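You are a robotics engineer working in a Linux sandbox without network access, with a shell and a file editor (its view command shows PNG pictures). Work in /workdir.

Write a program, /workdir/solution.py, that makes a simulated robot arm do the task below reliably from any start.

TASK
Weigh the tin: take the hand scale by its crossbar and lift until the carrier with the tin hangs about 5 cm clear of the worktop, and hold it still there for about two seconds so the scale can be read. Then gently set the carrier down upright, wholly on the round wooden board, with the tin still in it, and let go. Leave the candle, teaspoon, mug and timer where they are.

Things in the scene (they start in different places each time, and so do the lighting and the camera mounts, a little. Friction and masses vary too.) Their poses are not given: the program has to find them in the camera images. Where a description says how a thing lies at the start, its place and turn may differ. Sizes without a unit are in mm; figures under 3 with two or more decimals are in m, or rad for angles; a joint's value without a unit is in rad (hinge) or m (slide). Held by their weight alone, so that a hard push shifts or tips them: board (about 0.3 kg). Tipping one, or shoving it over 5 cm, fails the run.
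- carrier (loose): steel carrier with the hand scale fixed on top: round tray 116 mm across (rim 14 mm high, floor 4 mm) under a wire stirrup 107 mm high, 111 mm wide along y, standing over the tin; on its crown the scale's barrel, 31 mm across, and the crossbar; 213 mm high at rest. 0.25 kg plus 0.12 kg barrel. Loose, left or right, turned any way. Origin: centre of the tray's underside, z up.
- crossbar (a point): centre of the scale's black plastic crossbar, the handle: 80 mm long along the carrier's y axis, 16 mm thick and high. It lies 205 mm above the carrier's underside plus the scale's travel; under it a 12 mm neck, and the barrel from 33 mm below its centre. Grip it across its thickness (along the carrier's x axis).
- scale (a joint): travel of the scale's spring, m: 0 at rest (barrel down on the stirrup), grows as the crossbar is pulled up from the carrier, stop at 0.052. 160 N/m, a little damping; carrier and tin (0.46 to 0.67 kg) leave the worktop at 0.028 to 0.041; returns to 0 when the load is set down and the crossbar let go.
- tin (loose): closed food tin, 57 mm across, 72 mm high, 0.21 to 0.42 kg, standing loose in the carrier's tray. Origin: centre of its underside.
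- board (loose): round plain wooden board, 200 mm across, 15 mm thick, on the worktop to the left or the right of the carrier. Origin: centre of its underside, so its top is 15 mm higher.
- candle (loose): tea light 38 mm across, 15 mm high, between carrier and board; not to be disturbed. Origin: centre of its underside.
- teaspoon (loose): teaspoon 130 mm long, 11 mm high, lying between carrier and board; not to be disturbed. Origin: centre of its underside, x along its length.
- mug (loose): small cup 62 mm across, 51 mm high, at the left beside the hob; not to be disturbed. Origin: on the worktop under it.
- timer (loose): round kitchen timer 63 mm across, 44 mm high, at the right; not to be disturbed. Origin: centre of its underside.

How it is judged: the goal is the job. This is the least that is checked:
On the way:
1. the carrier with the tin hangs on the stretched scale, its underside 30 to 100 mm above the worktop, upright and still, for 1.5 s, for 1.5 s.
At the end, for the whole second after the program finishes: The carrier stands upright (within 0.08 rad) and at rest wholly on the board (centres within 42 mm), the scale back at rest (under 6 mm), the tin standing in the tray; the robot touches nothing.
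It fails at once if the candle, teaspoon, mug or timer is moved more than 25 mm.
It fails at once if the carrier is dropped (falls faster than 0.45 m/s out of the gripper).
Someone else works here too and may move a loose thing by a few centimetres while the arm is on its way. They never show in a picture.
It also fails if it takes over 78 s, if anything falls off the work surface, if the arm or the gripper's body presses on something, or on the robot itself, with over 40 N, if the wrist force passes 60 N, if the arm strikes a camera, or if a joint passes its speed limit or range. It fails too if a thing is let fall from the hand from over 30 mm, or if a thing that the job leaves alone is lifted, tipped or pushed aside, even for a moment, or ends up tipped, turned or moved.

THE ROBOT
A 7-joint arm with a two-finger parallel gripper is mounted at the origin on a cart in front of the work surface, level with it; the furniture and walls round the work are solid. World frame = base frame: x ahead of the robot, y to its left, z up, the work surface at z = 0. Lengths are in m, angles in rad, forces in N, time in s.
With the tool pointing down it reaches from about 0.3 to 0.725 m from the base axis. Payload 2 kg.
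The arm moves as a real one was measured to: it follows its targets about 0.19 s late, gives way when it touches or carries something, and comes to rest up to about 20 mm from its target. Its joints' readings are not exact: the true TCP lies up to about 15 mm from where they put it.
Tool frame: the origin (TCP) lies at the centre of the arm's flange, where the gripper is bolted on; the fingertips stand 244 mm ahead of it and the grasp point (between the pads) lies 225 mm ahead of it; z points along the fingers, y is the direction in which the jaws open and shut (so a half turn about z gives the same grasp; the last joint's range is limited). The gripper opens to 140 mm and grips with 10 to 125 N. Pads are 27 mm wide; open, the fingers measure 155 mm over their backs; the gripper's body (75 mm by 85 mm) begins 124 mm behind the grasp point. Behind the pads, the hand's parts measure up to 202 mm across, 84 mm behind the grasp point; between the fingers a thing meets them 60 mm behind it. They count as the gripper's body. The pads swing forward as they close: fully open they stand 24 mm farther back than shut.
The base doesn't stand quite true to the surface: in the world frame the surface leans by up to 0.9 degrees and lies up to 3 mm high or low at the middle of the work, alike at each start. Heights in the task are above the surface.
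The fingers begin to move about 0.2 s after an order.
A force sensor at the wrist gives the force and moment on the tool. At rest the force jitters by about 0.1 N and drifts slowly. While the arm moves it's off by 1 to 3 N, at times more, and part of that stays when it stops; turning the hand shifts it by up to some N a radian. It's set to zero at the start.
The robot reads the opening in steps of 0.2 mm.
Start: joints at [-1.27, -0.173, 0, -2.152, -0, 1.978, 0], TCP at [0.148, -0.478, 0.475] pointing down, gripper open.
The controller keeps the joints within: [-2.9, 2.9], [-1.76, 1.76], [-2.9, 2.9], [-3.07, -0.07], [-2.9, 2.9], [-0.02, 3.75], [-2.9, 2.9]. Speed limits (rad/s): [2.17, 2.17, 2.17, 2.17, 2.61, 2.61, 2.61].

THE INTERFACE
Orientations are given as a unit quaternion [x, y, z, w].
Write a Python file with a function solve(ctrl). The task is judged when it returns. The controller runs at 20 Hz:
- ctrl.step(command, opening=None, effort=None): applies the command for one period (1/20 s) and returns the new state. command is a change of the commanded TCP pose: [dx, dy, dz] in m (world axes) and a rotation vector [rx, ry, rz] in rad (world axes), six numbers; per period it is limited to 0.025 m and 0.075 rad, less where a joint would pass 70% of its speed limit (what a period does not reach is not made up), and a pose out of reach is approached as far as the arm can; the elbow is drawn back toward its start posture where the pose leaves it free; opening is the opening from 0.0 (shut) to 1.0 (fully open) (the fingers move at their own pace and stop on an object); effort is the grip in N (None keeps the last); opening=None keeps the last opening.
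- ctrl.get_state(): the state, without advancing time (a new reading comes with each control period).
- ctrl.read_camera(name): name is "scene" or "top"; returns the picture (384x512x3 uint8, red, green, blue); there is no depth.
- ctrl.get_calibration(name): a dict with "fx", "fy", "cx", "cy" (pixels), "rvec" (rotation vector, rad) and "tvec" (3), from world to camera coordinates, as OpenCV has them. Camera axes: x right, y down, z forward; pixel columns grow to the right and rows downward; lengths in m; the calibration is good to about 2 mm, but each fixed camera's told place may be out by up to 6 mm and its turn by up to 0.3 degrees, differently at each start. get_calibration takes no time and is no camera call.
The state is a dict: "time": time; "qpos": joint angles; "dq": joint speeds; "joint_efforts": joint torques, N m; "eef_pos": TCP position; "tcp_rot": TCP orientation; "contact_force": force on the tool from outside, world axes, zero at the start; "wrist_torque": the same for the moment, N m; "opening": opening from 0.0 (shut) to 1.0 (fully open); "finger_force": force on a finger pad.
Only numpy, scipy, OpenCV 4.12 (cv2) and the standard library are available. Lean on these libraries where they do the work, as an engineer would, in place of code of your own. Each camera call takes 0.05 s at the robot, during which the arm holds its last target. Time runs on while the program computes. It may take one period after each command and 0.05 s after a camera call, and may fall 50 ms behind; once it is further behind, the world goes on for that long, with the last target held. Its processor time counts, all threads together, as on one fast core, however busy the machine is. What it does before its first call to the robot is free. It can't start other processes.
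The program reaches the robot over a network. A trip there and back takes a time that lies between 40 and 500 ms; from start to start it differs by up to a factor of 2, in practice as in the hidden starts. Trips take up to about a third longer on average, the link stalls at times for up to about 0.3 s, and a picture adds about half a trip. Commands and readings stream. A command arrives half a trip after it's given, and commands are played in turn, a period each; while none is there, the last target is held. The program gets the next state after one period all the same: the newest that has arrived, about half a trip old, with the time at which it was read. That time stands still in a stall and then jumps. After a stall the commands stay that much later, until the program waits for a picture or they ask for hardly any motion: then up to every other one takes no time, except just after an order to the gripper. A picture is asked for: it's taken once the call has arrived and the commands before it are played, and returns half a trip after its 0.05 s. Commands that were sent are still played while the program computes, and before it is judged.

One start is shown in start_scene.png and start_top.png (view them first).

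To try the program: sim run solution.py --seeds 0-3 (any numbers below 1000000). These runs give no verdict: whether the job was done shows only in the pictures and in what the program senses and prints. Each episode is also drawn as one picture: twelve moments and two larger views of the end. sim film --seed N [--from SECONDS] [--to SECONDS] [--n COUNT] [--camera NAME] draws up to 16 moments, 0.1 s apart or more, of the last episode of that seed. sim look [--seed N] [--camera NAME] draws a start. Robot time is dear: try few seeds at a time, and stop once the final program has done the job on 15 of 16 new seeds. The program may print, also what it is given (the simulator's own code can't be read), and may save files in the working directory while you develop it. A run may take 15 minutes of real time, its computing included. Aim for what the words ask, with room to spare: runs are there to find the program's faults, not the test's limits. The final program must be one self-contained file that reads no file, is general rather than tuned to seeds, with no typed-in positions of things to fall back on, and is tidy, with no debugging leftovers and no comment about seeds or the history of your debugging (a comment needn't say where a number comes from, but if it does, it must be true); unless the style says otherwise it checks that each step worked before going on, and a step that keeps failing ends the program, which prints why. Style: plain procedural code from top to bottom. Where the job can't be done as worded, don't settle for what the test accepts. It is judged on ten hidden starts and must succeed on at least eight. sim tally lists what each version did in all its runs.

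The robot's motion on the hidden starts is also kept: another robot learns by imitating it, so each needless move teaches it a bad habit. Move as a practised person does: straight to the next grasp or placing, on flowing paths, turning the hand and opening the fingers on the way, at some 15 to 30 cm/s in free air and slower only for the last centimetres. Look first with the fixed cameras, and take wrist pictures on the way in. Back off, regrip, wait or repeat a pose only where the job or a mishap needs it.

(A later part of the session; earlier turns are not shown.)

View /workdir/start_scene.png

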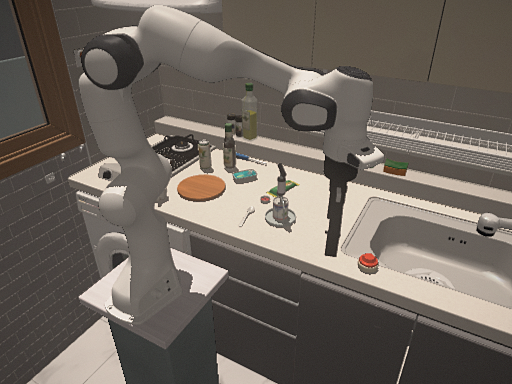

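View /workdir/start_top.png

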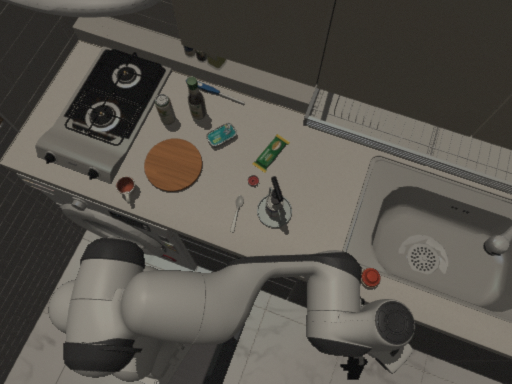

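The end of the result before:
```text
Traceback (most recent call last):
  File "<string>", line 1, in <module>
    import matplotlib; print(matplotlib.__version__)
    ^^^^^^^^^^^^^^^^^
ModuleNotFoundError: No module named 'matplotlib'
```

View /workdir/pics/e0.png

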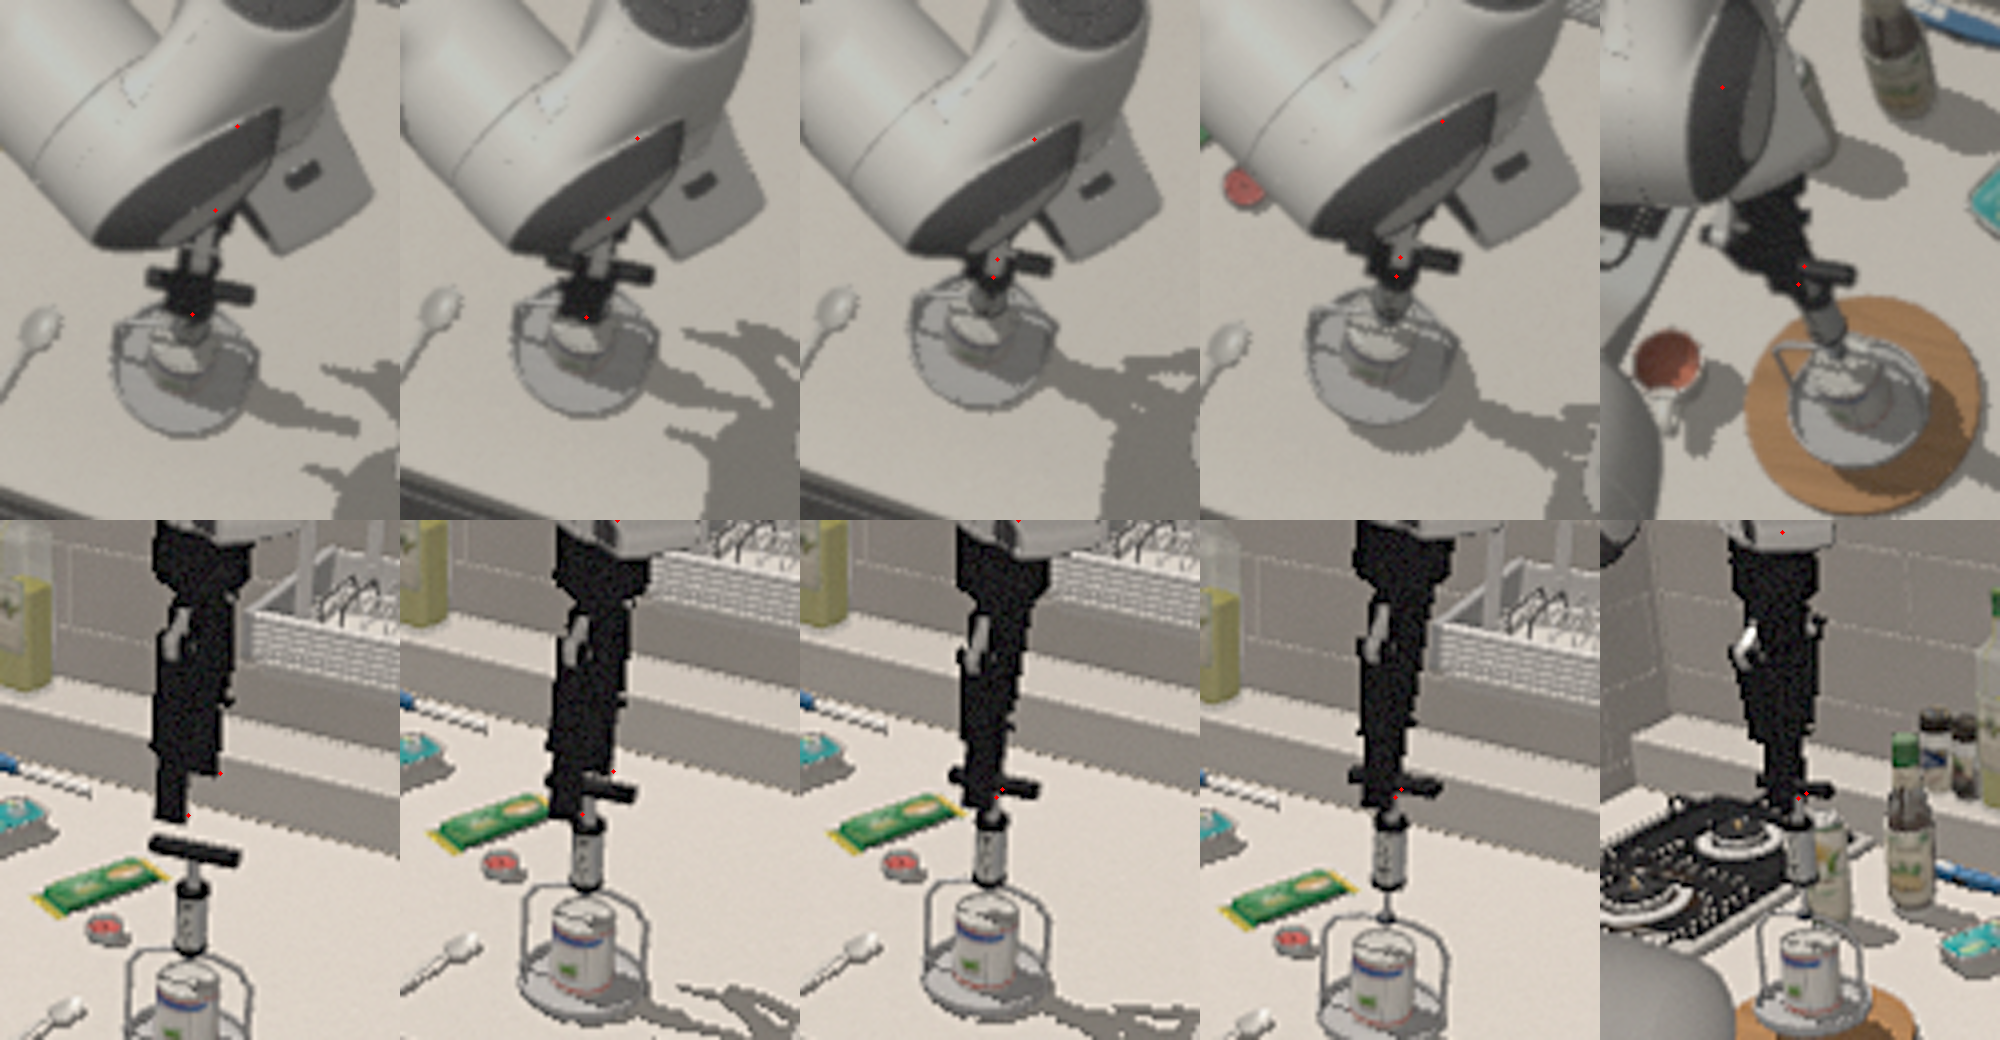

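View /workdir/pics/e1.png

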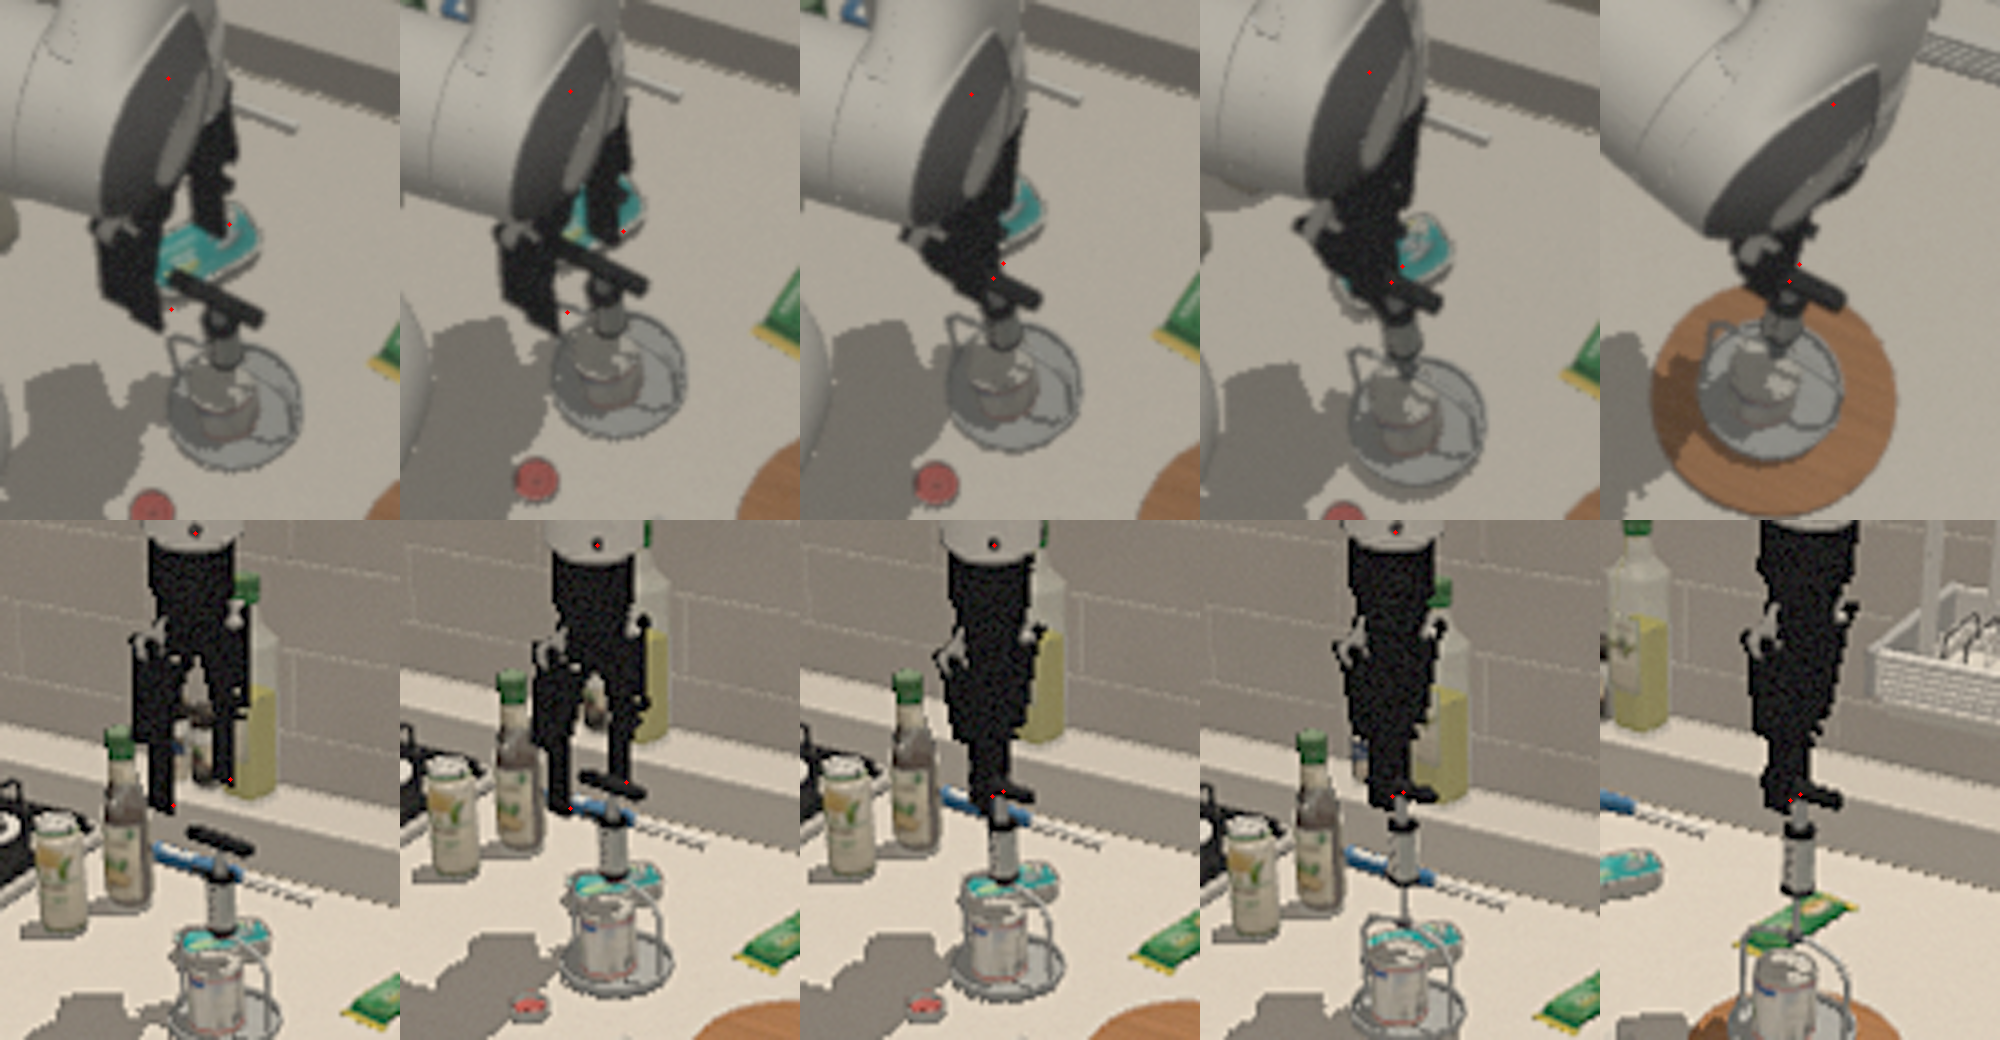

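```bash
cd /workdir; cat > plot.py <<'E'
import cv2,numpy as np
def plot(t,panels,fn,W=1800,H=190):
    out=[]
    for name,Y in panels:
        Y=np.asarray(Y,float).reshape(len(t),-1);im=np.full((H,W,3),255,np.uint8);lo,hi=Y.min(),Y.max();hi+=1e-9
        fx=lambda t_:60+(t_-t[0])/(t[-1]-t[0])*(W-70);fy=lambda y:H-8-(y-lo)/(hi-lo)*(H-20)
        for s in range(int(t[0])+1,int(t[-1])+1):
            cv2.line(im,(int(fx(s)),0),(int(fx(s)),H),(225,)*3);cv2.putText(im,str(s),(int(fx(s)),H-2),0,.35,(0,0,0))
        for y in np.linspace(lo,hi,5):
            cv2.line(im,(55,int(fy(y))),(W,int(fy(y))),(225,)*3);cv2.putText(im,'%.3g'%y,(0,int(fy(y))+3),0,.4,(0,0,0))
        for k in range(Y.shape[1]):
            cv2.polylines(im,[np.c_[fx(t),fy(Y[:,k])].astype(np.int32)],False,[(0,0,220),(0,150,0),(220,0,0),(0,0,0)][k%4],1,cv2.LINE_AA)
        cv2.putText(im,name,(70,14),0,.5,(0,0,0));out.append(im)
    cv2.imwrite(fn,np.vstack(out))
E
cat > v3.py <<'E'
import pickle,glob,numpy as np
from plot import plot
from scipy.spatial.transform import Rotation as Rot
for k,f in enumerate(sorted(glob.glob('logs/e_*'))):
    L=pickle.load(open(f,'rb'))['L'];g=lambda n:np.array([l[0][n] for l in L])
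    t=g('time');P=np.array([l[1] for l in L]);R=Rot.from_quat([l[2] for l in L])
    plot(t,[('z',np.c_[P[:,2],g('eef_pos')[:,2]]),('err',1e3*(g('eef_pos')-P)),('rot',(Rot.from_quat(g('tcp_rot'))*R.inv()).as_rotvec()),('F',g('contact_force')),('T',g('wrist_torque')),('op',np.c_[g('opening')*140,g('finger_force')])],f'pics/p{k}.png')
E
python v3.py
```

View /workdir/pics/p0.png

View /workdir/pics/p1.png

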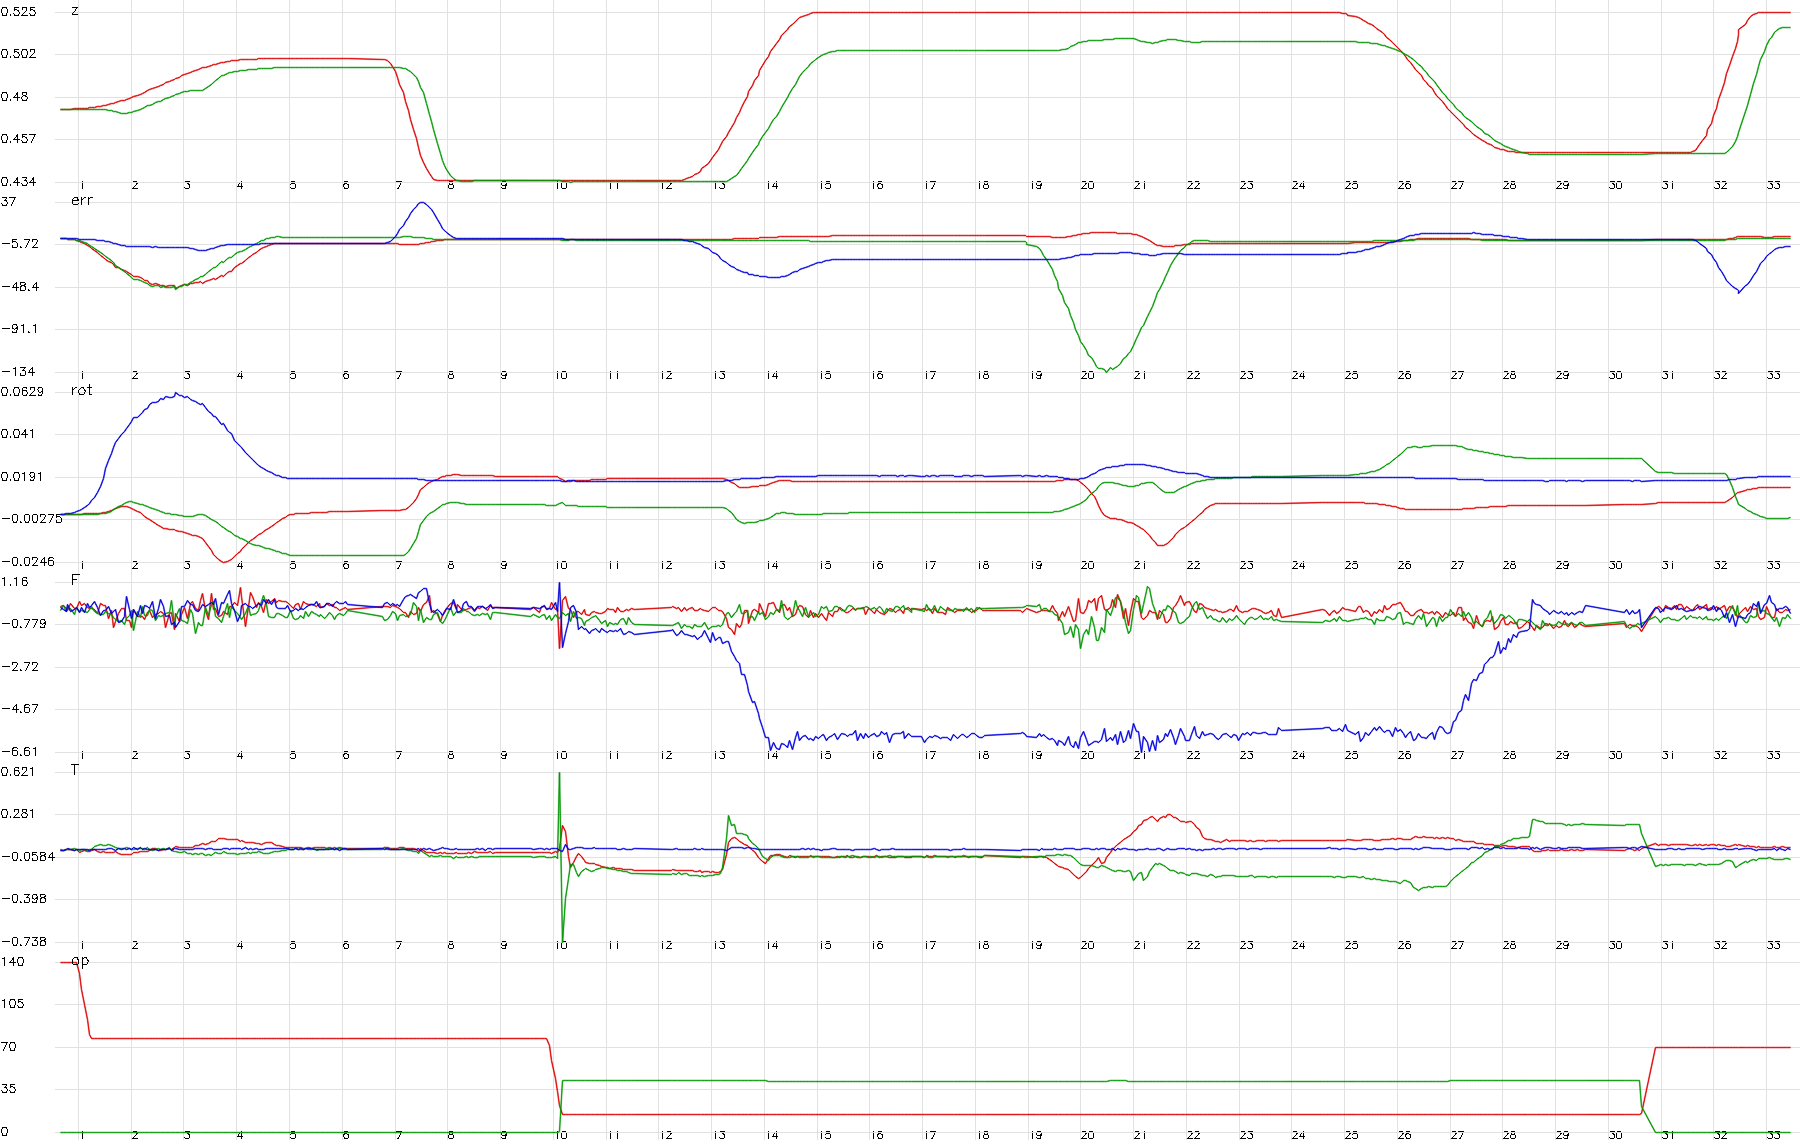

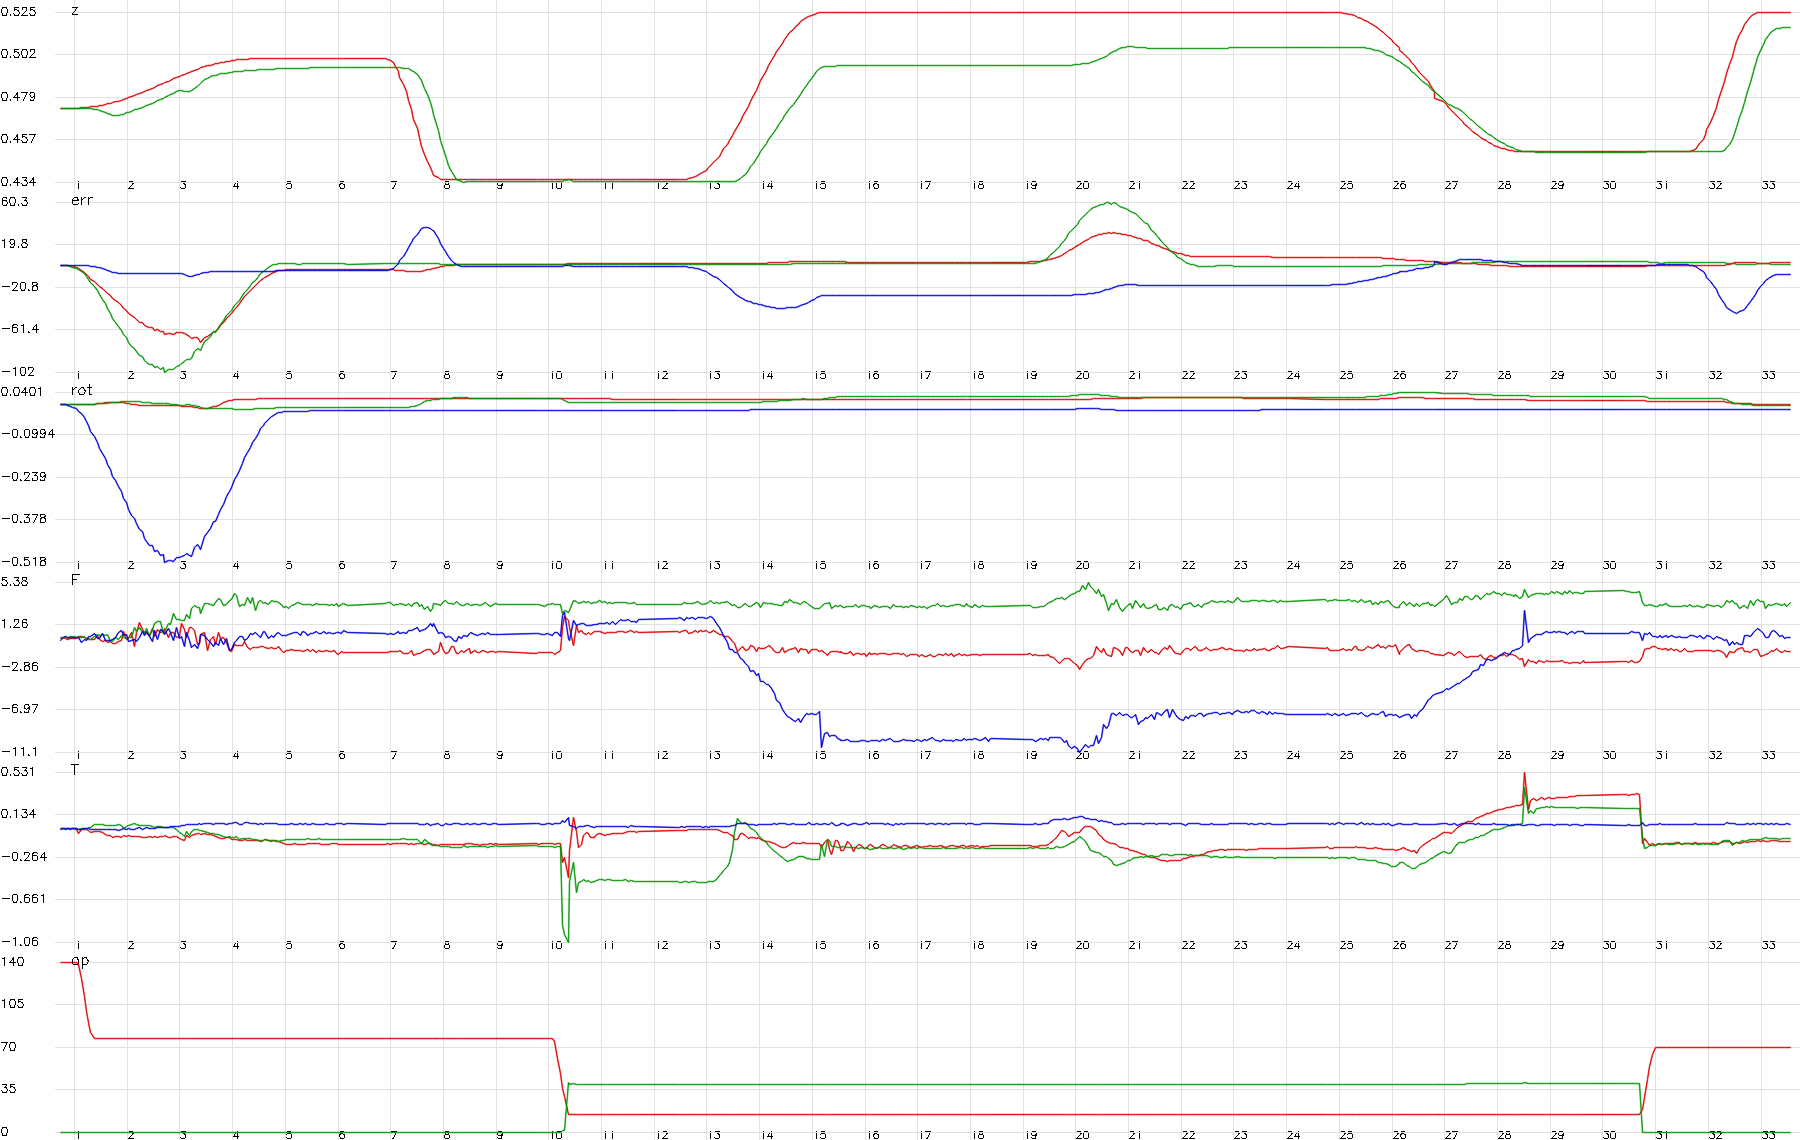

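```bash
cd /workdir; python - <<'E'
import pickle,numpy as np,cv2
np.set_printoptions(precision=3,suppress=True,linewidth=200)
D=pickle.load(open('logs/e_552_32.pk','rb'))
for s,p,q in D['L']:
    if 14.6<s['time']<15.6 or 19.5<s['time']<21: print('%.2f'%s['time'],s['eef_pos']*1e3,s['contact_force'],s['wrist_torque'],s['joint_efforts'],s['dq'][[1,3,5]])
d=D['P'][4]
cv2.imwrite('pics/z.png',np.hstack([cv2.resize(d[c][...,::-1],None,fx=2,fy=2,interpolation=cv2.INTER_CUBIC) for c in('top','scene')]))
E
sim film --seed 1 --from 14.5 --to 15.5 --n 4 --camera scene
```

View /workdir/pics/z.png

```text
14.63 [559.602  31.98  475.674] [-1.035  3.398 -8.006] [-0.128 -0.283  0.047] [  0.785 -39.044  -0.353  29.69   -0.004   2.323  -0.471] [-0.01   0.09  -0.116]
14.68 [559.665  32.032 477.24 ] [-0.942  3.419 -8.177] [-0.133 -0.274  0.042] [  0.816 -39.152  -0.369  29.79   -0.029   2.378  -0.427] [-0.005  0.087 -0.12 ]
14.73 [559.755  32.089 479.41 ] [-1.405  3.29  -7.799] [-0.137 -0.26   0.039] [  0.768 -39.172  -0.399  29.889  -0.029   2.413  -0.437] [-0.007  0.094 -0.112]
14.78 [559.823  32.125 481.022] [-1.053  3.227 -8.235] [-0.14  -0.259  0.04 ] [  0.789 -39.144  -0.398  29.87   -0.036   2.364  -0.445] [-0.009  0.09  -0.11 ]
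14.83 [559.928  32.144 483.396] [-1.131  3.469 -7.72 ] [-0.126 -0.263  0.044] [  0.79  -39.083  -0.399  29.739  -0.05    2.353  -0.468] [-0.012  0.092 -0.107]
14.88 [560.018  32.173 485.495] [-1.143  3.388 -7.377] [-0.141 -0.273  0.045] [  0.771 -38.913  -0.358  29.709  -0.031   2.355  -0.431] [-0.013  0.092 -0.104]
14.93 [560.078  32.163 487.241] [-1.531  3.238 -7.492] [-0.14  -0.274  0.055] [  0.768 -38.836  -0.362  29.59   -0.017   2.348  -0.451] [-0.014  0.09  -0.096]
14.97 [560.136  32.16  489.246] [-1.117  3.047 -7.392] [-0.137 -0.288  0.04 ] [  0.783 -38.706  -0.366  29.585  -0.003   2.344  -0.426] [-0.016  0.079 -0.092]
15.03 [560.182  32.147 491.396] [-1.16   2.763 -7.469] [-0.137 -0.288  0.042] [  0.78  -38.661  -0.358  29.577  -0.011   2.3    -0.423] [-0.016  0.075 -0.078]
15.08 [560.214  32.145 493.028] [-1.151  2.795 -7.427] [-0.141 -0.283  0.045] [  0.777 -38.611  -0.351  29.575  -0.031   2.343  -0.473] [-0.009  0.065 -0.073]
15.13 [560.246  32.144 494.466] [-1.33   2.785 -7.198] [-0.139 -0.283  0.044] [  0.782 -38.584  -0.383  29.603  -0.008   2.311  -0.435] [-0.01   0.059 -0.065]
15.18 [560.236  32.117 495.432] [ -1.279   2.994 -10.63 ] [-0.176 -0.144  0.041] [  0.829 -38.884  -0.374  29.955  -0.01    2.548  -0.446] [ 0.003  0.034 -0.092]
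15.23 [560.036  32.093 495.61 ] [-1.471  3.253 -9.265] [-0.124 -0.26   0.045] [  0.801 -39.374  -0.354  30.522   0.009   2.448  -0.423] [ 0.005  0.006 -0.033]
15.28 [559.903  32.116 495.684] [-1.731  3.273 -9.225] [-0.098 -0.095  0.037] [  0.773 -39.49   -0.437  30.674   0.028   2.606  -0.44 ] [-0.     0.016 -0.052]
15.32 [559.79   32.126 495.793] [-1.437  3.359 -9.621] [-0.191 -0.108  0.036] [  0.799 -39.482  -0.351  30.713   0.038   2.666  -0.437] [ 0.001  0.018 -0.049]
15.37 [559.676  32.089 495.95 ] [-1.316  2.844 -9.46 ] [-0.241 -0.166  0.062] [  0.815 -39.568  -0.374  30.78    0.      2.651  -0.419] [-0.     0.007 -0.033]
15.43 [559.583  32.076 496.047] [-1.378  3.071 -9.447] [-0.108 -0.166  0.033] [  0.785 -39.646  -0.365  30.913   0.018   2.655  -0.445] [ 0.001  0.004 -0.022]
15.48 [559.541  32.087 496.103] [-1.335  2.977 -9.83 ] [-0.106 -0.177  0.033] [  0.776 -39.658  -0.349  30.923   0.018   2.664  -0.457] [-0.001  0.005 -0.01 ]
15.53 [559.512  32.102 496.141] [-1.434  3.117 -9.862] [-0.179 -0.177  0.042] [  0.791 -39.711  -0.377  30.938  -0.002   2.646  -0.446] [ 0.002  0.002 -0.008]
15.53 [559.512  32.088 496.139] [-1.403  3.101 -9.963] [-0.203 -0.176  0.05 ] [  0.813 -39.713  -0.368  30.976  -0.011   2.652  -0.457] [-0.004  0.001 -0.008]
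19.58 [559.444  31.97  496.213] [-1.931  3.608 -9.663] [-0.106 -0.18   0.086] [  0.336 -39.858  -0.795  30.89   -0.053   2.609  -0.5  ] [-0.    -0.002  0.   ]
19.63 [559.439  31.852 496.208] [-2.223  3.758 -9.65 ] [-0.078 -0.167  0.084] [  0.134 -39.939  -1.014  30.805  -0.114   2.636  -0.491] [-0.003  0.    -0.001]
19.68 [559.439  31.534 496.214] [-2.536  3.78  -9.69 ] [-0.04  -0.17   0.084] [ -0.023 -40.012  -1.08   30.756  -0.078   2.611  -0.462] [-0.001  0.    -0.004]
19.73 [559.431  30.92  496.229] [-2.367  3.902 -9.784] [-0.02  -0.179  0.087] [ -0.216 -40.064  -1.189  30.682  -0.135   2.678  -0.521] [ 0.    -0.001 -0.008]
19.77 [559.405  30.149 496.283] [ -1.999   3.713 -10.155] [-0.025 -0.168  0.096] [ -0.367 -40.132  -1.255  30.553  -0.131   2.621  -0.509] [-0.002  0.002 -0.014]
19.82 [559.348  28.934 496.342] [-2.002  3.786 -9.946] [-0.044 -0.156  0.089] [ -0.371 -40.214  -1.17   30.485  -0.074   2.68   -0.508] [-0.006  0.002 -0.017]
19.87 [559.285  27.724 496.401] [ -2.012   3.933 -10.439] [-0.072 -0.148  0.091] [ -0.593 -40.274  -1.158  30.349  -0.151   2.673  -0.491] [-0.006 -0.001 -0.023]
19.93 [559.164  25.687 496.527] [ -2.275   4.141 -10.736] [-0.054 -0.132  0.101] [ -0.807 -40.39   -1.129  30.238  -0.114   2.7    -0.513] [-0.008  0.004 -0.025]
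19.98 [559.029  23.687 496.65 ] [ -2.556   4.226 -10.549] [-0.035 -0.116  0.102] [ -1.097 -40.505  -1.25   30.055  -0.168   2.797  -0.472] [-0.01  -0.001 -0.03 ]
20.03 [558.825  20.988 496.818] [ -2.719   4.479 -10.797] [-0.038 -0.095  0.109] [ -1.519 -40.645  -1.399  29.841  -0.229   2.856  -0.465] [-0.011 -0.001 -0.036]
20.07 [558.656  18.799 496.961] [ -3.087   4.491 -11.091] [-0.033 -0.071  0.117] [ -1.805 -40.789  -1.415  29.654  -0.284   2.843  -0.483] [-0.013 -0.001 -0.039]
20.13 [558.319  15.275 497.15 ] [ -2.621   5.069 -10.716] [-0.001 -0.089  0.112] [ -2.169 -40.847  -1.444  29.527  -0.296   2.829  -0.463] [-0.022 -0.015 -0.023]
20.18 [557.864  11.762 497.341] [ -2.237   4.688 -10.347] [ 0.019 -0.118  0.099] [ -2.285 -40.803  -1.451  29.455  -0.328   2.797  -0.513] [-0.036 -0.034 -0.01 ]
20.23 [557.197   7.662 497.571] [ -2.027   5.375 -10.614] [ 0.023 -0.169  0.1  ] [ -2.301 -40.622  -1.496  29.332  -0.301   2.744  -0.483] [-0.056 -0.053  0.002]
20.28 [556.29    2.997 497.902] [ -2.079   4.967 -10.422] [ 0.02  -0.205  0.085] [ -2.217 -40.391  -1.389  29.225  -0.378   2.763  -0.524] [-0.07  -0.063  0.001]
20.33 [555.135  -2.268 498.324] [ -1.748   4.644 -10.436] [ 0.004 -0.217  0.087] [ -2.044 -40.081  -1.279  29.092  -0.345   2.714  -0.53 ] [-0.085 -0.076 -0.001]
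20.38 [553.737  -8.084 498.822] [-0.863  4.269 -9.446] [-0.016 -0.219  0.084] [ -1.904 -39.774  -1.123  28.958  -0.354   2.695  -0.5  ] [-0.094 -0.086 -0.   ]
20.43 [552.126 -14.333 499.423] [ -1.136   4.632 -10.301] [-0.05  -0.226  0.071] [ -1.689 -39.331  -0.968  28.814  -0.338   2.696  -0.536] [-0.1   -0.093  0.001]
20.48 [550.32  -20.976 500.069] [-1.468  3.989 -9.728] [-0.072 -0.239  0.077] [ -1.583 -38.97   -0.814  28.671  -0.31    2.665  -0.509] [-0.111 -0.096  0.001]
20.53 [548.358 -27.892 500.772] [-1.101  4.206 -8.398] [-0.096 -0.254  0.067] [ -1.368 -38.533  -0.649  28.475  -0.315   2.587  -0.559] [-0.111 -0.097 -0.   ]
20.57 [546.614 -33.842 501.386] [-1.654  3.283 -8.789] [-0.119 -0.259  0.07 ] [ -1.29  -38.184  -0.525  28.381  -0.253   2.612  -0.519] [-0.114 -0.095  0.003]
20.62 [544.417 -41.119 502.154] [-1.739  2.613 -8.477] [-0.125 -0.282  0.058] [ -1.146 -37.714  -0.408  28.189  -0.295   2.58   -0.514] [-0.115 -0.099 -0.001]
20.68 [541.739 -49.77  503.07 ] [-1.83   3.258 -7.392] [-0.137 -0.295  0.057] [ -1.039 -37.241  -0.255  27.968  -0.271   2.531  -0.541] [-0.11  -0.09   0.001]
20.72 [540.165 -54.79  503.609] [-0.992  3.222 -7.371] [-0.14  -0.33   0.041] [ -0.988 -36.91   -0.173  27.85   -0.288   2.57   -0.538] [-0.111 -0.09   0.   ]
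20.77 [537.352 -63.639 504.55 ] [-1.066  3.638 -7.548] [-0.15  -0.343  0.045] [ -0.887 -36.409  -0.054  27.674  -0.296   2.549  -0.572] [-0.102 -0.087  0.004]
20.83 [534.452 -72.504 505.375] [-1.231  2.91  -7.298] [-0.171 -0.33   0.043] [ -0.841 -36.084  -0.002  27.583  -0.286   2.533  -0.536] [-0.096 -0.086  0.   ]
20.88 [531.916 -80.069 505.855] [-1.786  2.551 -7.604] [-0.173 -0.326  0.05 ] [ -0.82  -35.819   0.039  27.582  -0.239   2.563  -0.533] [-0.092 -0.085 -0.002]
20.93 [529.35  -87.619 506.161] [-0.939  2.944 -7.499] [-0.182 -0.319  0.044] [ -0.782 -35.684   0.083  27.588  -0.241   2.575  -0.572] [-0.081 -0.082 -0.003]
20.98 [526.787 -95.081 506.312] [-0.921  3.106 -7.484] [-0.189 -0.299  0.045] [ -0.759 -35.524   0.182  27.683  -0.227   2.589  -0.539] [-0.072 -0.076  0.005]
picture: /workdir/pics/part_0_1.png
```

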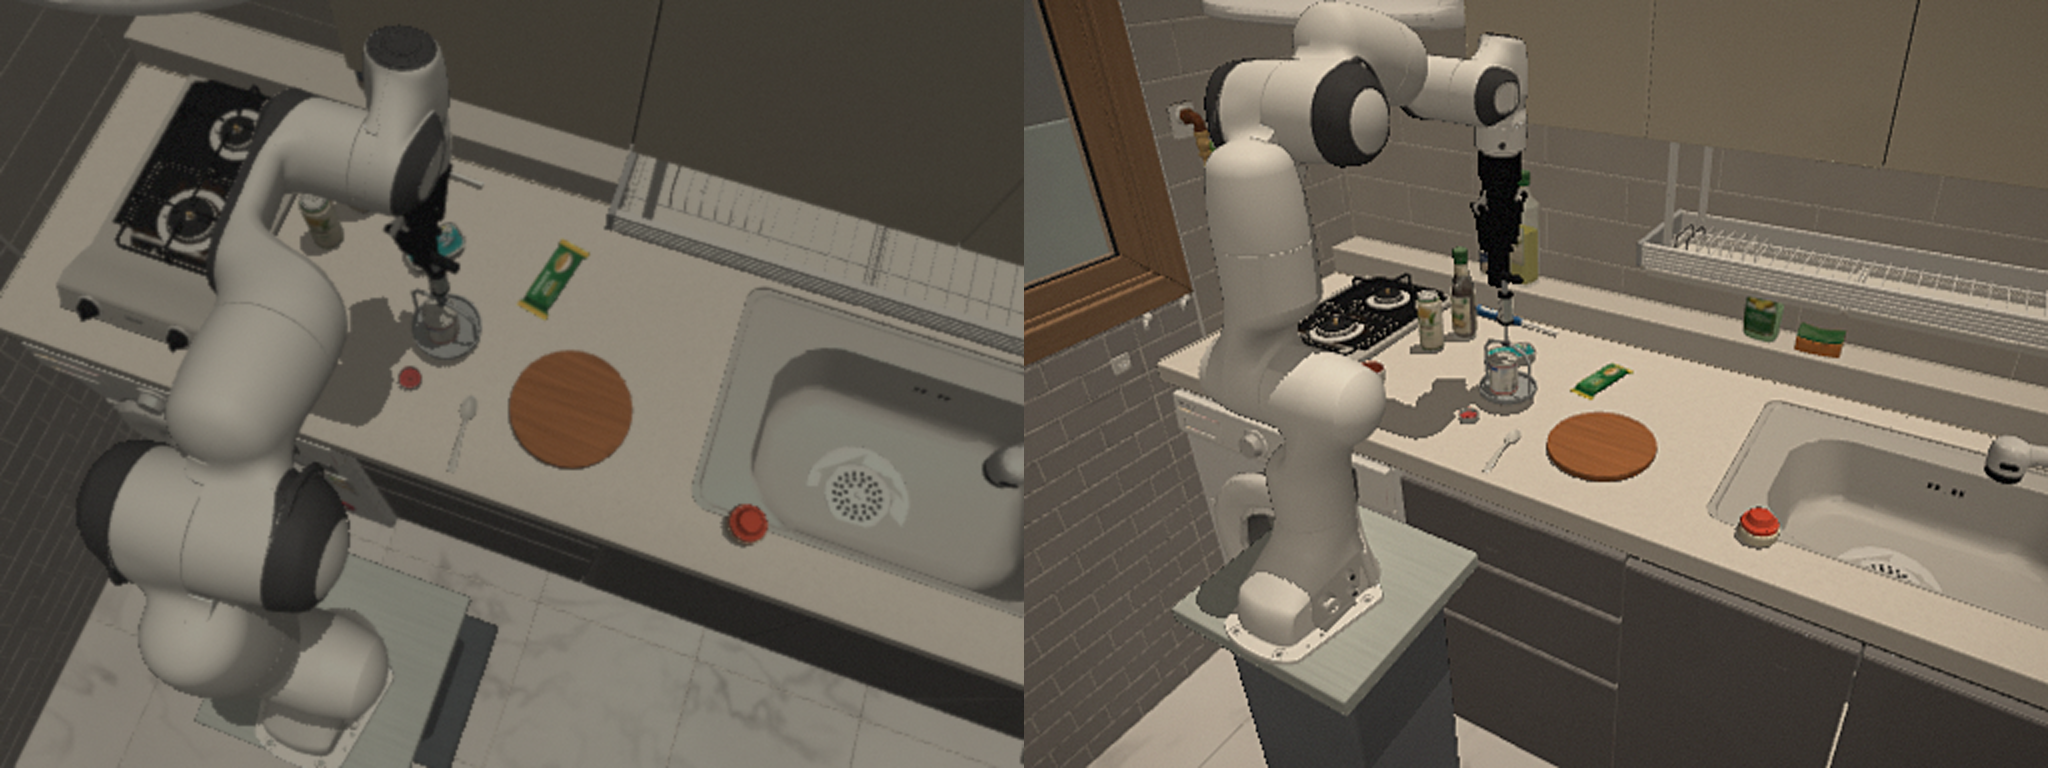

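```bash
cd /workdir; python - <<'E'
import pickle,numpy as np,cv2
np.set_printoptions(precision=3,suppress=True,linewidth=200)
D=pickle.load(open('logs/e_552_32.pk','rb'))
d=D['P'][0]
a=cv2.resize(d['top'][0:150,150:512,::-1],None,fx=4,fy=4,interpolation=cv2.INTER_CUBIC)
b=cv2.resize(D['P'][4]['scene'][0:150,150:512,::-1],None,fx=4,fy=4,interpolation=cv2.INTER_CUBIC)
cv2.imwrite('pics/z.png',(255*(np.vstack([a,b])/255)**.6).astype(np.uint8))
def PM(c): return np.array([[c['fx'],0,c['cx']],[0,c['fy'],c['cy']],[0,0,1]])@np.c_[cv2.Rodrigues(c['rvec'])[0],c['tvec']]
for u,v in [((317.5,62),(430.5,82.5)),((317.5,62),(311.5,68)),((315,76),(430.5,82.5))]:
    X=cv2.triangulatePoints(PM(D['cal']['top']),PM(D['cal']['scene']),np.array(u,float),np.array(v,float));X=X[:,0]/X[3]
    print(X,[(lambda p:p[:2]/p[2])(PM(D['cal'][c])@X) for c in('top','scene')])
E
```

View /workdir/pics/z.png

```text
[ 0.679 -0.372  0.544  1.   ] [array([401.448,  70.806]), array([367.791,  65.575])]
[ 0.659 -0.191  0.519  1.   ] [array([317.714,  61.964]), array([311.313,  68.03 ])]
[ 0.629 -0.378  0.56   1.   ] [array([401.073,  86.305]), array([365.803,  63.792])]
```

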